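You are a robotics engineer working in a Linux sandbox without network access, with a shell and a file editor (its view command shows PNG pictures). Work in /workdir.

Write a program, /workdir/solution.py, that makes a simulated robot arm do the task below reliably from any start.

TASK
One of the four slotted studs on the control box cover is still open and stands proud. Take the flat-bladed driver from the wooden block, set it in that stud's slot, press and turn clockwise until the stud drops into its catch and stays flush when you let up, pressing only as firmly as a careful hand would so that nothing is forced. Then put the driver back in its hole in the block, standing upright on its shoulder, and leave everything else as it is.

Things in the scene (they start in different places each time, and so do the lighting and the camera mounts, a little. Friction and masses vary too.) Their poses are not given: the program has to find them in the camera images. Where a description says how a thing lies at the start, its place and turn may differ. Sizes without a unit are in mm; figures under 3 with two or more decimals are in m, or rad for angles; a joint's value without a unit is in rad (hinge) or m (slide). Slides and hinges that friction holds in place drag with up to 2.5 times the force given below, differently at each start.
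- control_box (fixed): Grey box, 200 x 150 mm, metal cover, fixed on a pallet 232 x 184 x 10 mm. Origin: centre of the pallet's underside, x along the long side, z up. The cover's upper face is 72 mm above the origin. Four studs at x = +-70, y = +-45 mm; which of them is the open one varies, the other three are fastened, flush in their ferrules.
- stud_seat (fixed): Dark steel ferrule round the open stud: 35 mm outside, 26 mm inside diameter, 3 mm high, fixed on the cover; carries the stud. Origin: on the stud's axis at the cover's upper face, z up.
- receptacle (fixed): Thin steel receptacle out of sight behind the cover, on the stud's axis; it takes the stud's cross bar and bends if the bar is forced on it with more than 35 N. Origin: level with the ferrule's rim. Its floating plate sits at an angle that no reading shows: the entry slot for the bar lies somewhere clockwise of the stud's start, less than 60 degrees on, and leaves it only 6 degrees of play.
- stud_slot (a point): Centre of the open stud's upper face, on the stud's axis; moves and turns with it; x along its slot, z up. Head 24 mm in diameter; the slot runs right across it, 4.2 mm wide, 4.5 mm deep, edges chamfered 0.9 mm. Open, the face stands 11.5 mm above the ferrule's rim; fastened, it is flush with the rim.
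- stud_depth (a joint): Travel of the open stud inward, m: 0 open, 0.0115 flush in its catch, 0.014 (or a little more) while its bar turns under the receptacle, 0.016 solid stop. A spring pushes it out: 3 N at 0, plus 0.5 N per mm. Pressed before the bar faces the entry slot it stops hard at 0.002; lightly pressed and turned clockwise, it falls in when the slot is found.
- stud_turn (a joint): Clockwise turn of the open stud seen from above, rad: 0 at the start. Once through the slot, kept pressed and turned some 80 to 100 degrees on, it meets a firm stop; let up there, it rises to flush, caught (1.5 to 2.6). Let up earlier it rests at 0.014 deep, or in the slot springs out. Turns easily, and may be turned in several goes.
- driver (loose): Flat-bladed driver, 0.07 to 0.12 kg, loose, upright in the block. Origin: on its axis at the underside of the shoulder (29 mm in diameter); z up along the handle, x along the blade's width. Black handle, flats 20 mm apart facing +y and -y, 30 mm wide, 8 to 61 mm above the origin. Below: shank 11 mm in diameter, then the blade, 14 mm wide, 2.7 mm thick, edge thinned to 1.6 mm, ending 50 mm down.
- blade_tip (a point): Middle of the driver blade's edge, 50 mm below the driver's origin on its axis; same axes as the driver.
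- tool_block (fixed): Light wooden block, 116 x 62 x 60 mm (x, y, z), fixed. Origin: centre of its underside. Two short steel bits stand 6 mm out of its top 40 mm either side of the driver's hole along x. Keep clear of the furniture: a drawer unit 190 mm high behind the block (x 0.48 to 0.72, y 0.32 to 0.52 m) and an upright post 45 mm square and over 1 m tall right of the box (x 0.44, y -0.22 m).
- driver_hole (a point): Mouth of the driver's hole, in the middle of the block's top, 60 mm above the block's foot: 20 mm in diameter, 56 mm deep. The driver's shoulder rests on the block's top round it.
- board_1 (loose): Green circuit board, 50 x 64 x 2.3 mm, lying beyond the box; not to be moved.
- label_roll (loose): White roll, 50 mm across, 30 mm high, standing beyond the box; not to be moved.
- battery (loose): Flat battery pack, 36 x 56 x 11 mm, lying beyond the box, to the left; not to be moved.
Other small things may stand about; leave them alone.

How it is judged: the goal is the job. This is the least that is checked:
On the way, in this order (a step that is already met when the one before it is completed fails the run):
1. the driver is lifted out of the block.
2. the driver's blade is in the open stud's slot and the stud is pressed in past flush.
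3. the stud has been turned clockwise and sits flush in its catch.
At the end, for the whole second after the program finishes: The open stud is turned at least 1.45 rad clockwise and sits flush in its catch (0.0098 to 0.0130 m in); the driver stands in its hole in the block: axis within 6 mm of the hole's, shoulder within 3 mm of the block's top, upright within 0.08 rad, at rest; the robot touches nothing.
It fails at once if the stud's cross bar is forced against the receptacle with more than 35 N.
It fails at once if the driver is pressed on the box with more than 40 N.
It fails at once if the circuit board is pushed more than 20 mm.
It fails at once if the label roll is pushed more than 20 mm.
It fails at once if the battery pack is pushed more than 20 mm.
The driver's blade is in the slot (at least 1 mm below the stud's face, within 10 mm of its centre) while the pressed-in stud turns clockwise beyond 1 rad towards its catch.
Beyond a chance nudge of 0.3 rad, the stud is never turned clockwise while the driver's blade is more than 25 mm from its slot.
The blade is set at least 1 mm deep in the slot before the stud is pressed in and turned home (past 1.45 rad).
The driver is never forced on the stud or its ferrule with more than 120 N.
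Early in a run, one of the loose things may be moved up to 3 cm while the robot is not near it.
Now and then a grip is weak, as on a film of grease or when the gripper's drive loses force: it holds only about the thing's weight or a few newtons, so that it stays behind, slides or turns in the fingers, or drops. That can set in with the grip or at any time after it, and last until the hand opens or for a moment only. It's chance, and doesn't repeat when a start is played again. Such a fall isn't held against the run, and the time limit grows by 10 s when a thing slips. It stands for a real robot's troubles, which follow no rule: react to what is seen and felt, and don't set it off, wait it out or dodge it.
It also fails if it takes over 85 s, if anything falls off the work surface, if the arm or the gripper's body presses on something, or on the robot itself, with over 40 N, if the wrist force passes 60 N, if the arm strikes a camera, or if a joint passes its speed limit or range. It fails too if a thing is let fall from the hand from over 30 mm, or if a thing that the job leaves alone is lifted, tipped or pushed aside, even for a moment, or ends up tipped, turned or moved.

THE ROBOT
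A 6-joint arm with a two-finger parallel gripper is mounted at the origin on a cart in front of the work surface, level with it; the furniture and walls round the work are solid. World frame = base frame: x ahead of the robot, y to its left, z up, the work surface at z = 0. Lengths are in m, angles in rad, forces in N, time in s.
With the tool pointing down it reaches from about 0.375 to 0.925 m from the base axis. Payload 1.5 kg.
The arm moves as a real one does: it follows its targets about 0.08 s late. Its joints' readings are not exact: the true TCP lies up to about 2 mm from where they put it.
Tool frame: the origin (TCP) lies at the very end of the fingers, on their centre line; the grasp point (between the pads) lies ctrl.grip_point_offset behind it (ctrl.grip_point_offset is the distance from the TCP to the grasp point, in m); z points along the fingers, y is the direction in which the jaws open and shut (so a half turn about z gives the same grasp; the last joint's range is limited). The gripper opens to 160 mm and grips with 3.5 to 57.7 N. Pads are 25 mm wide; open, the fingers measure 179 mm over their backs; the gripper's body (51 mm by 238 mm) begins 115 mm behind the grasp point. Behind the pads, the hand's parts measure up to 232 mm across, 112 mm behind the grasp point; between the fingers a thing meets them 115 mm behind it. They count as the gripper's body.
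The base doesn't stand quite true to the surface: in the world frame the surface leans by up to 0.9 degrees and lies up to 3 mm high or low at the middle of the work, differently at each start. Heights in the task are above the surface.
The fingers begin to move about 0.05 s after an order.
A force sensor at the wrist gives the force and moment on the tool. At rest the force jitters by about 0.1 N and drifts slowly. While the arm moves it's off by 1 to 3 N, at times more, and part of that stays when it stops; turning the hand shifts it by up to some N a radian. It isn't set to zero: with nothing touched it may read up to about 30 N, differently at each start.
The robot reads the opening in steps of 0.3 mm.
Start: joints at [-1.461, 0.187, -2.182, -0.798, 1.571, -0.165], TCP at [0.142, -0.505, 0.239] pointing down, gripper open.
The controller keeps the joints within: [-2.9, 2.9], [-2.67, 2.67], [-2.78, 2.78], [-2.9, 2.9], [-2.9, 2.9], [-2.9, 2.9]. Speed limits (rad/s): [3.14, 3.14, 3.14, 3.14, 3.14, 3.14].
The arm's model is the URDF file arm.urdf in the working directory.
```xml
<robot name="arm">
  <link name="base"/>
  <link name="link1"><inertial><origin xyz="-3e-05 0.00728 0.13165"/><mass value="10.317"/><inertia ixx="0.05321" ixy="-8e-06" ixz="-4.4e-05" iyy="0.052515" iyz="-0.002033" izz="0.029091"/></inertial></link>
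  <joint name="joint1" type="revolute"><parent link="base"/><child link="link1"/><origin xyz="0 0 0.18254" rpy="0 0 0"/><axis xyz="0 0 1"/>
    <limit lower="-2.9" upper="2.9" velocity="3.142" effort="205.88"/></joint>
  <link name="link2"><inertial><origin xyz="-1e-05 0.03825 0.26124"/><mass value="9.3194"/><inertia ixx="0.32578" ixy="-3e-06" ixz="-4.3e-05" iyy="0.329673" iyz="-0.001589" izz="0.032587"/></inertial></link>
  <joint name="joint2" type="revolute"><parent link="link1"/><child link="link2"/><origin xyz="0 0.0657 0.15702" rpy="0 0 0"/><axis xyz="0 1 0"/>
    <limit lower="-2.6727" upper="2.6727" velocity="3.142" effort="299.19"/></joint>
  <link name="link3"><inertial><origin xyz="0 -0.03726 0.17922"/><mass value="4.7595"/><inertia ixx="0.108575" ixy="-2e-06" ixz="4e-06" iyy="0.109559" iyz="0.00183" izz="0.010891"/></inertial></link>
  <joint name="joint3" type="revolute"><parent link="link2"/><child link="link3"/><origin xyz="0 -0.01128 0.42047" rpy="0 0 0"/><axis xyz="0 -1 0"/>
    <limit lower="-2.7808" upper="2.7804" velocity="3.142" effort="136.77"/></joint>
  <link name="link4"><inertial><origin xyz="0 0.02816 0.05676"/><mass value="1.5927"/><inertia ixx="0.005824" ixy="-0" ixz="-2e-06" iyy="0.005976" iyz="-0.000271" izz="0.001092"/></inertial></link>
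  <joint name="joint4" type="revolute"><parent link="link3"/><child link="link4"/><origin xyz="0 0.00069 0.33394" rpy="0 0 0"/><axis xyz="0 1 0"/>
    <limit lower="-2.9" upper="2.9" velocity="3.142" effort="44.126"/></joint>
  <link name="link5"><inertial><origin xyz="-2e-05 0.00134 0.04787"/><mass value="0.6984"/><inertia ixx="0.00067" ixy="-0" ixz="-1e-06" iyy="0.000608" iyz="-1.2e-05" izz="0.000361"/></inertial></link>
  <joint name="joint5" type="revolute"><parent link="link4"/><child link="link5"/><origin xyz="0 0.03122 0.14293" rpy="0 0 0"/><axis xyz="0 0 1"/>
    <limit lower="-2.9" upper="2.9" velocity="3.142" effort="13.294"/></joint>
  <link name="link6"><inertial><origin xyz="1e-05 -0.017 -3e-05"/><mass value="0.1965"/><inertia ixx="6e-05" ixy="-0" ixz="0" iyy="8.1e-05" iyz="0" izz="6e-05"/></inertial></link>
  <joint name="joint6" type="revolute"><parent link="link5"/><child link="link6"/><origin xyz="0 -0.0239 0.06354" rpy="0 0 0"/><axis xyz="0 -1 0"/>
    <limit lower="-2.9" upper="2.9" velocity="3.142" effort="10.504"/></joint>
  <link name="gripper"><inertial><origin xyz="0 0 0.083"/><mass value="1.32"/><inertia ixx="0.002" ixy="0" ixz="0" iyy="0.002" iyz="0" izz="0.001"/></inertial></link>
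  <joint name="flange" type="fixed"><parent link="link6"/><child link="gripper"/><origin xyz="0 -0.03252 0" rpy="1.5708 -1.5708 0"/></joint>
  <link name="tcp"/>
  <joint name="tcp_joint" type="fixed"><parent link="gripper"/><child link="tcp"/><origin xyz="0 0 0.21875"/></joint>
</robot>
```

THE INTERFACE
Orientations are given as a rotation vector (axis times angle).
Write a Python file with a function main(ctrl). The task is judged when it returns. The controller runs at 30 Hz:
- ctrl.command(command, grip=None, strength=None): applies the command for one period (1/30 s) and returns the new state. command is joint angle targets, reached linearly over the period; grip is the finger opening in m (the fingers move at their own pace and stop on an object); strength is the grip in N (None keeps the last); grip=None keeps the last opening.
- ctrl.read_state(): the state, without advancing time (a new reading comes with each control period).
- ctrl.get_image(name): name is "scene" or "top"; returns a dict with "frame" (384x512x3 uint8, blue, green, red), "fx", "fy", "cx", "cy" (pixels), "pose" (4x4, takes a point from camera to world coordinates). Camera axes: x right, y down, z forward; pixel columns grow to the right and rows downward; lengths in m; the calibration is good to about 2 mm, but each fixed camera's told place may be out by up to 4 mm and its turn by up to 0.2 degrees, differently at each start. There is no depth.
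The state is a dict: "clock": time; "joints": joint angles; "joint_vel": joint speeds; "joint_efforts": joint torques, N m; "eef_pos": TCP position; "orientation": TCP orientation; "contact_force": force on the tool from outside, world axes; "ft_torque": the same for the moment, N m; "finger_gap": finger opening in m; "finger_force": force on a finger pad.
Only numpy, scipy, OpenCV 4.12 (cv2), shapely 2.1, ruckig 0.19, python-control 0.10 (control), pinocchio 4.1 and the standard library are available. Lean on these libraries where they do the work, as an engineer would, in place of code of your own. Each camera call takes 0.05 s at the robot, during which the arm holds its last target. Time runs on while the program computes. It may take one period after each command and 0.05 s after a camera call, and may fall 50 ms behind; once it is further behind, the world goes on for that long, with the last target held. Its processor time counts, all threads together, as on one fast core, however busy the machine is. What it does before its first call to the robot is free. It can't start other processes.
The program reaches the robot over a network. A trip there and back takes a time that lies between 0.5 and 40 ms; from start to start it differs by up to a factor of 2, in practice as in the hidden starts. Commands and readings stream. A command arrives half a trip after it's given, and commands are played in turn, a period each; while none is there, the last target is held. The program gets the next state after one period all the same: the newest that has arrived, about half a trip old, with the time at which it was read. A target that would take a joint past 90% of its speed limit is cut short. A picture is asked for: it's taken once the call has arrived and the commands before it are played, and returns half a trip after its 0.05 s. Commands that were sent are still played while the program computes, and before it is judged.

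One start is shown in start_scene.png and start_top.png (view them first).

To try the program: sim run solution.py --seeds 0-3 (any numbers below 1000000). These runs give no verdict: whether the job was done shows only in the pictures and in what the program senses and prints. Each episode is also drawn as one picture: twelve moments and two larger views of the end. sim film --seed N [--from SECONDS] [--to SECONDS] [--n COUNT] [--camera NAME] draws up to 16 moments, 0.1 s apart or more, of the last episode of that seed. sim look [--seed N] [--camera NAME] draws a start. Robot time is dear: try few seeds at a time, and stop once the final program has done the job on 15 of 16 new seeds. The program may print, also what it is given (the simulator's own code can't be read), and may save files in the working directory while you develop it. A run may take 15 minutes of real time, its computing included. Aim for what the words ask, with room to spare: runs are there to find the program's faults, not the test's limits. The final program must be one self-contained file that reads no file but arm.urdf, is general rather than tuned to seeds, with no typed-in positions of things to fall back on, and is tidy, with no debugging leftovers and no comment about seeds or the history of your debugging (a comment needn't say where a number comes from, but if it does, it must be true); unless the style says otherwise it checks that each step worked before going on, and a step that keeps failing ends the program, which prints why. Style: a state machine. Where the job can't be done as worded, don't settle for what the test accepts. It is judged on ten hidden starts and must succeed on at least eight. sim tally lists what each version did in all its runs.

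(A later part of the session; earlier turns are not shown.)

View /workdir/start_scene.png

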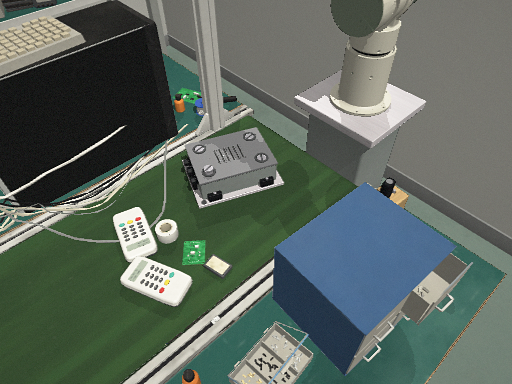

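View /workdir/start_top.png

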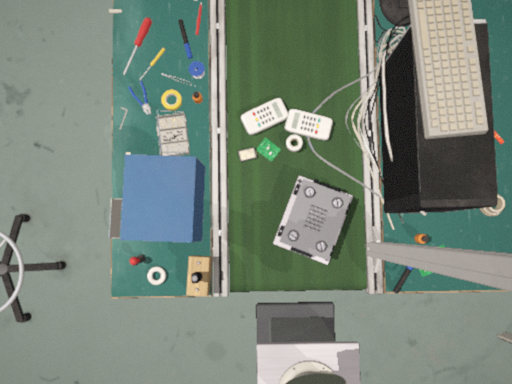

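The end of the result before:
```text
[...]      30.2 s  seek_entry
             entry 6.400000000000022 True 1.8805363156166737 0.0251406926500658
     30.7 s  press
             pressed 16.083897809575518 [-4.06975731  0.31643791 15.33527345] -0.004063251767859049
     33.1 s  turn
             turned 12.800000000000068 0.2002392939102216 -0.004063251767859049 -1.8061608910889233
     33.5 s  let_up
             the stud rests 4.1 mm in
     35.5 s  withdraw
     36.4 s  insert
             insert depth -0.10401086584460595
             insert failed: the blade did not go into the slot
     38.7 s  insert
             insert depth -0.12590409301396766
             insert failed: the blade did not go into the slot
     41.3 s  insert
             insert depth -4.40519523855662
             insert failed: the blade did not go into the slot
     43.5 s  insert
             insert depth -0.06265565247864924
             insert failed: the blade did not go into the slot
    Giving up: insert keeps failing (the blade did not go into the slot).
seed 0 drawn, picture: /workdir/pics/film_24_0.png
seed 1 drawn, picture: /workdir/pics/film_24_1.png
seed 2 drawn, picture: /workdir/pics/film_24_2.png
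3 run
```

```bash
cd /workdir; python3 pl.py 0 24 36 pics/a.png; python3 pl.py 1 24 37 pics/b.png; python3 pl.py 2 25 37 pics/c.png
```

View /workdir/pics/a.png

View /workdir/pics/b.png

View /workdir/pics/c.png

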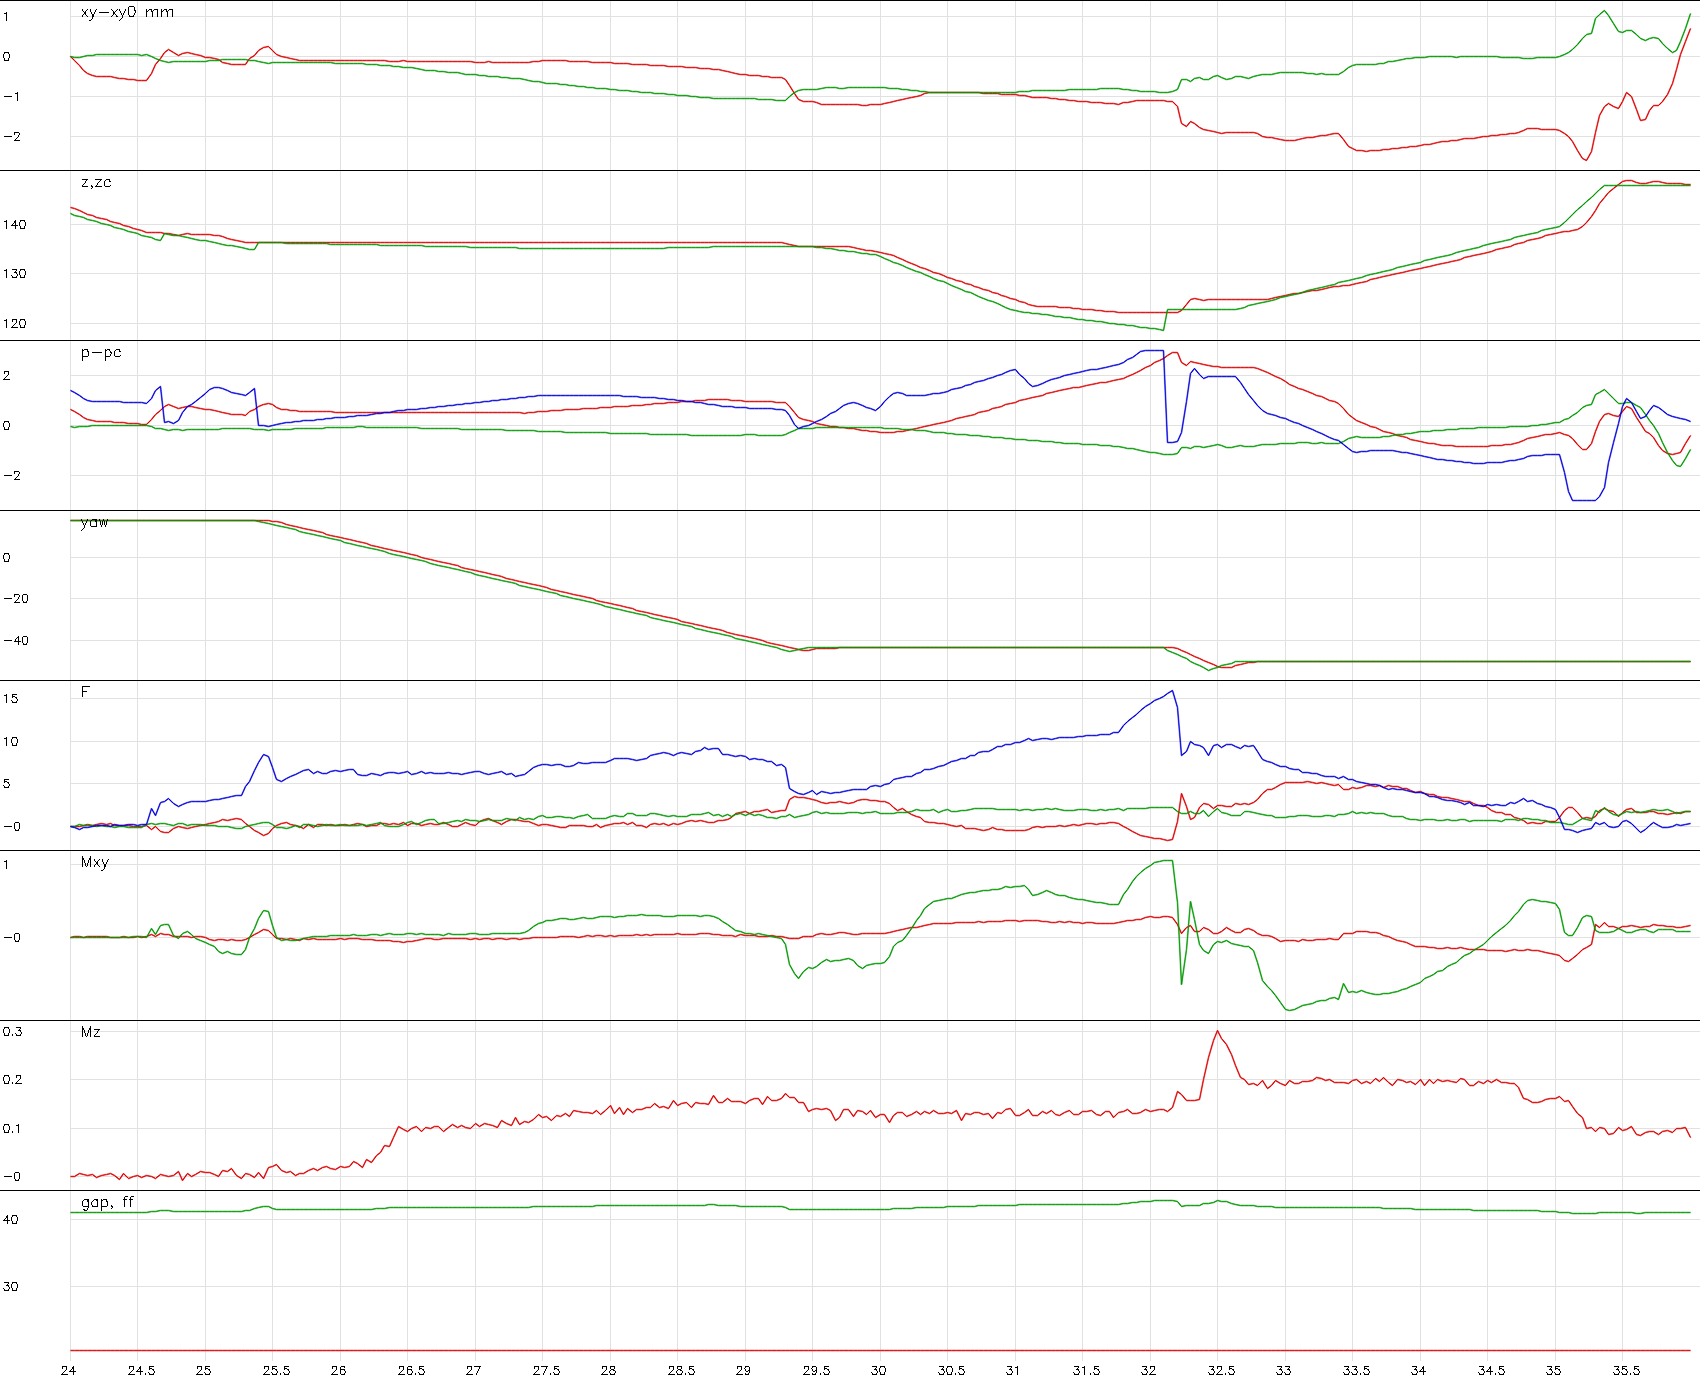

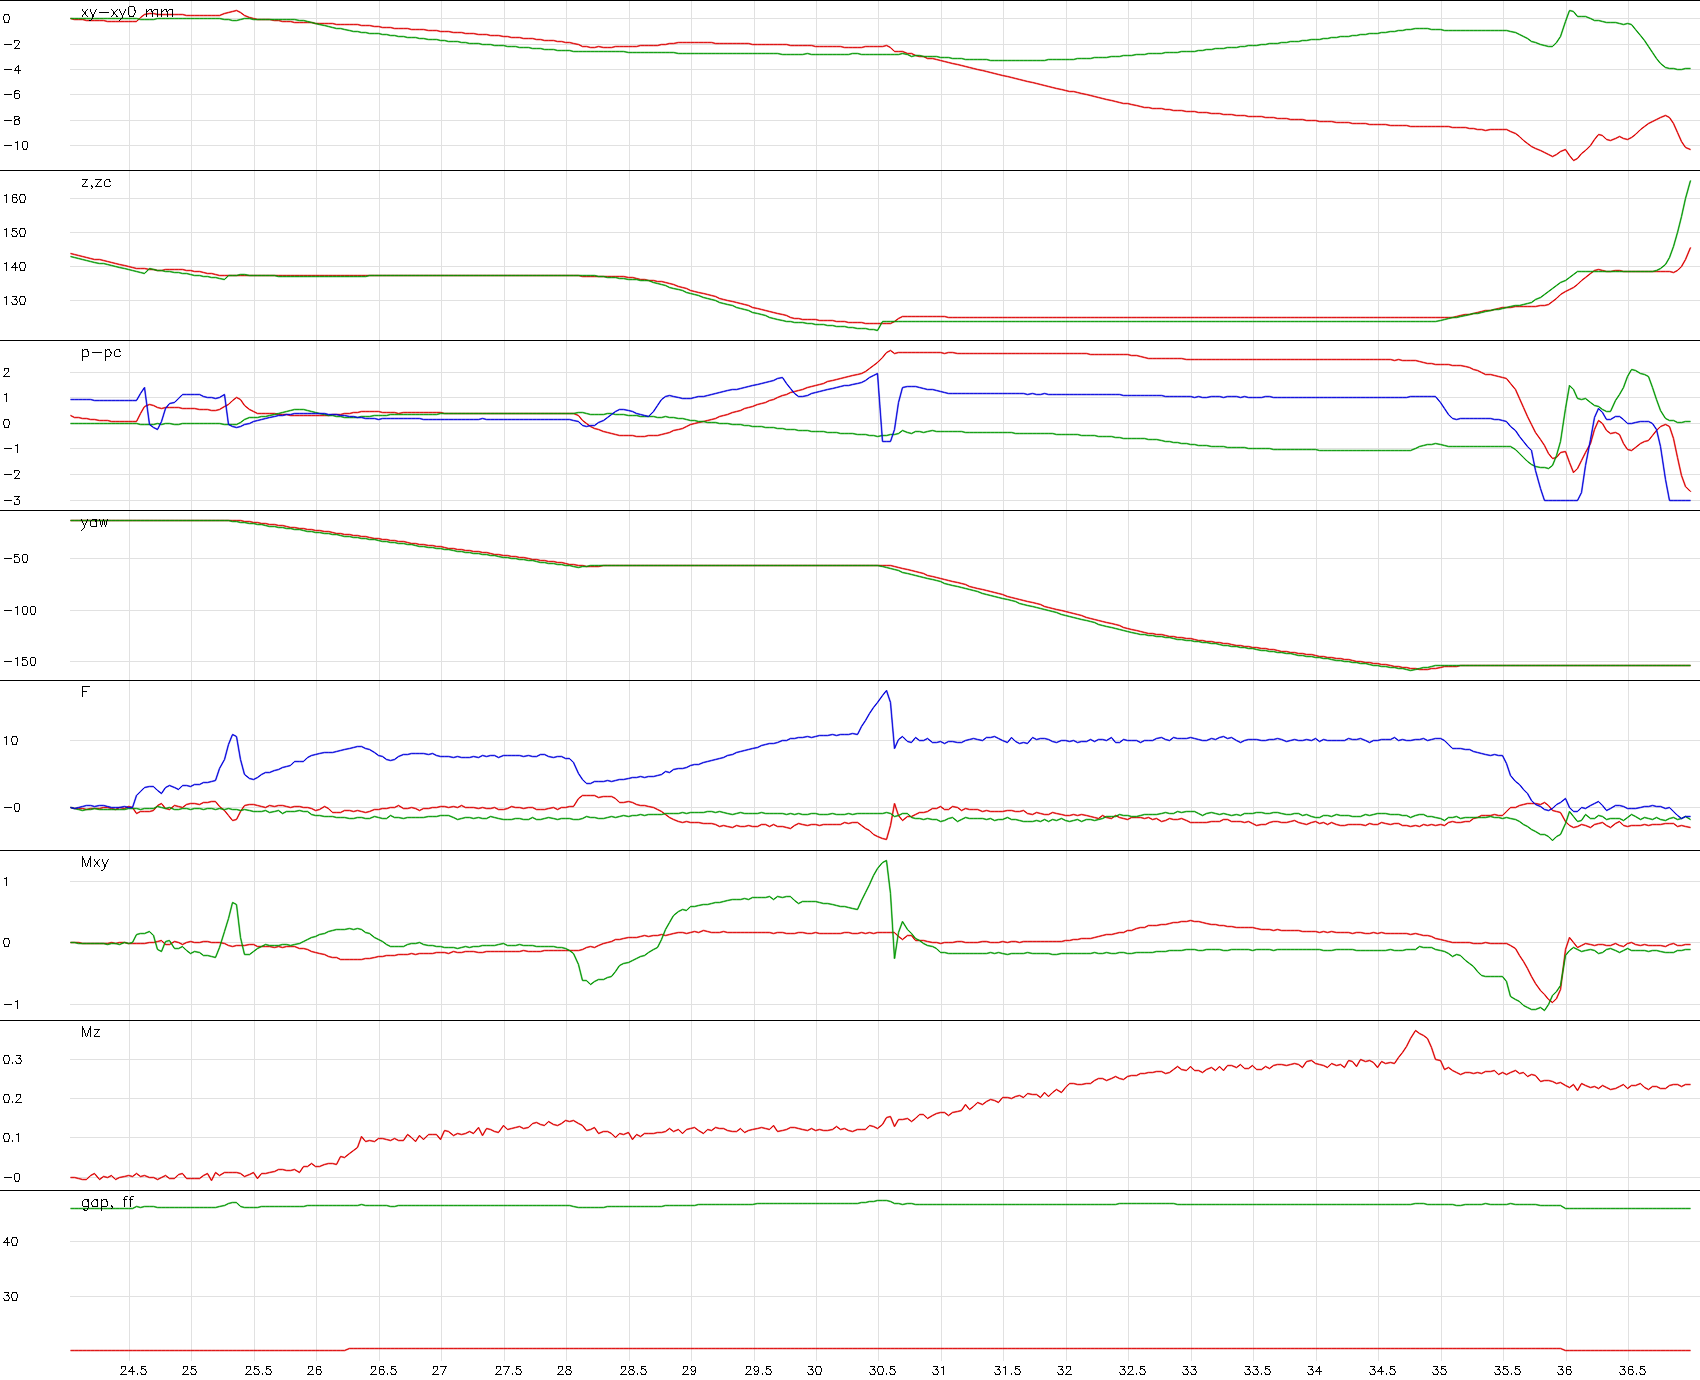

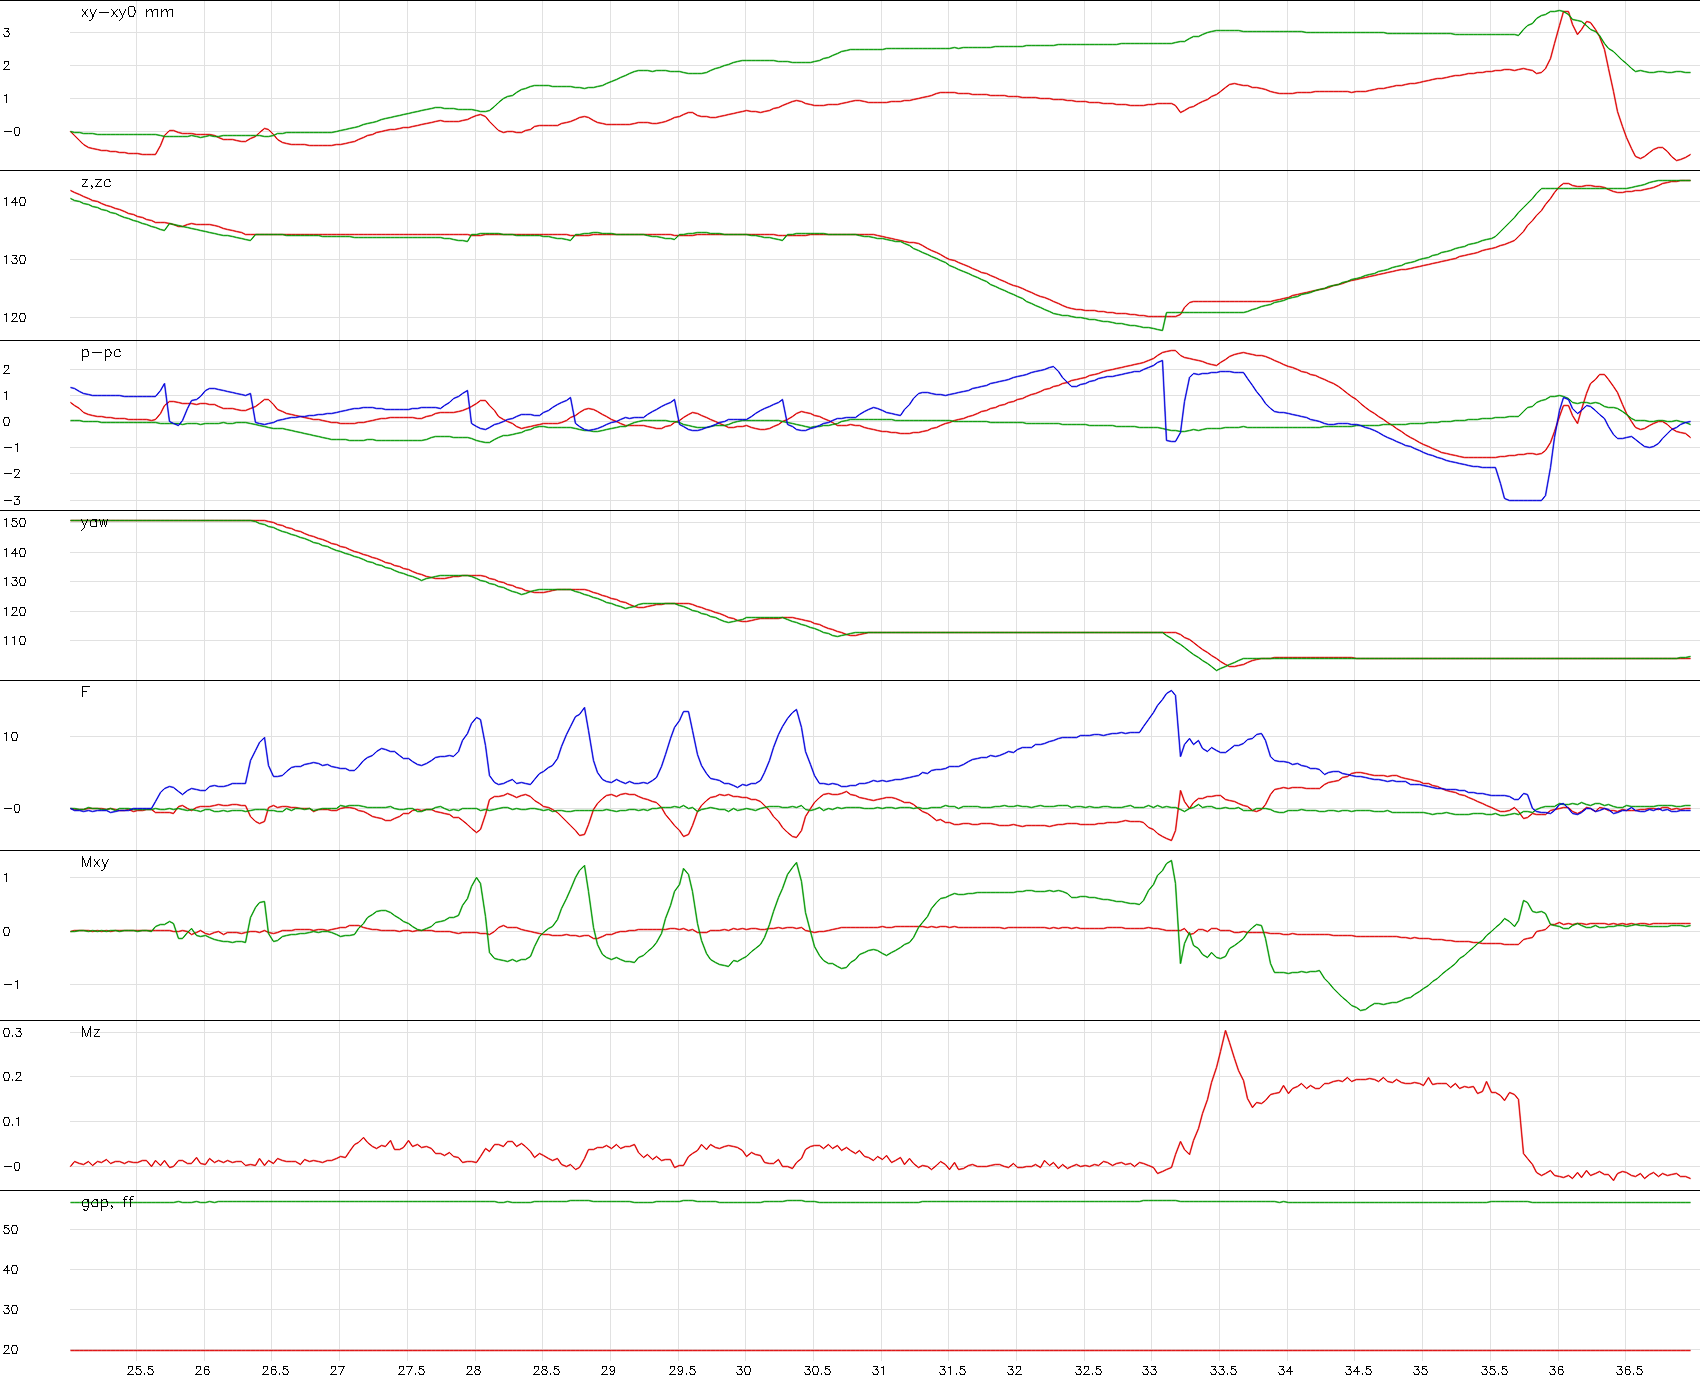

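```bash
cd /workdir; python3 pl.py 1 3 9 pics/a.png; python3 pl.py 1 10 25 pics/b.png; python3 pl.py 1 39 45 pics/c.png
```

View /workdir/pics/a.png

View /workdir/pics/b.png

View /workdir/pics/c.png

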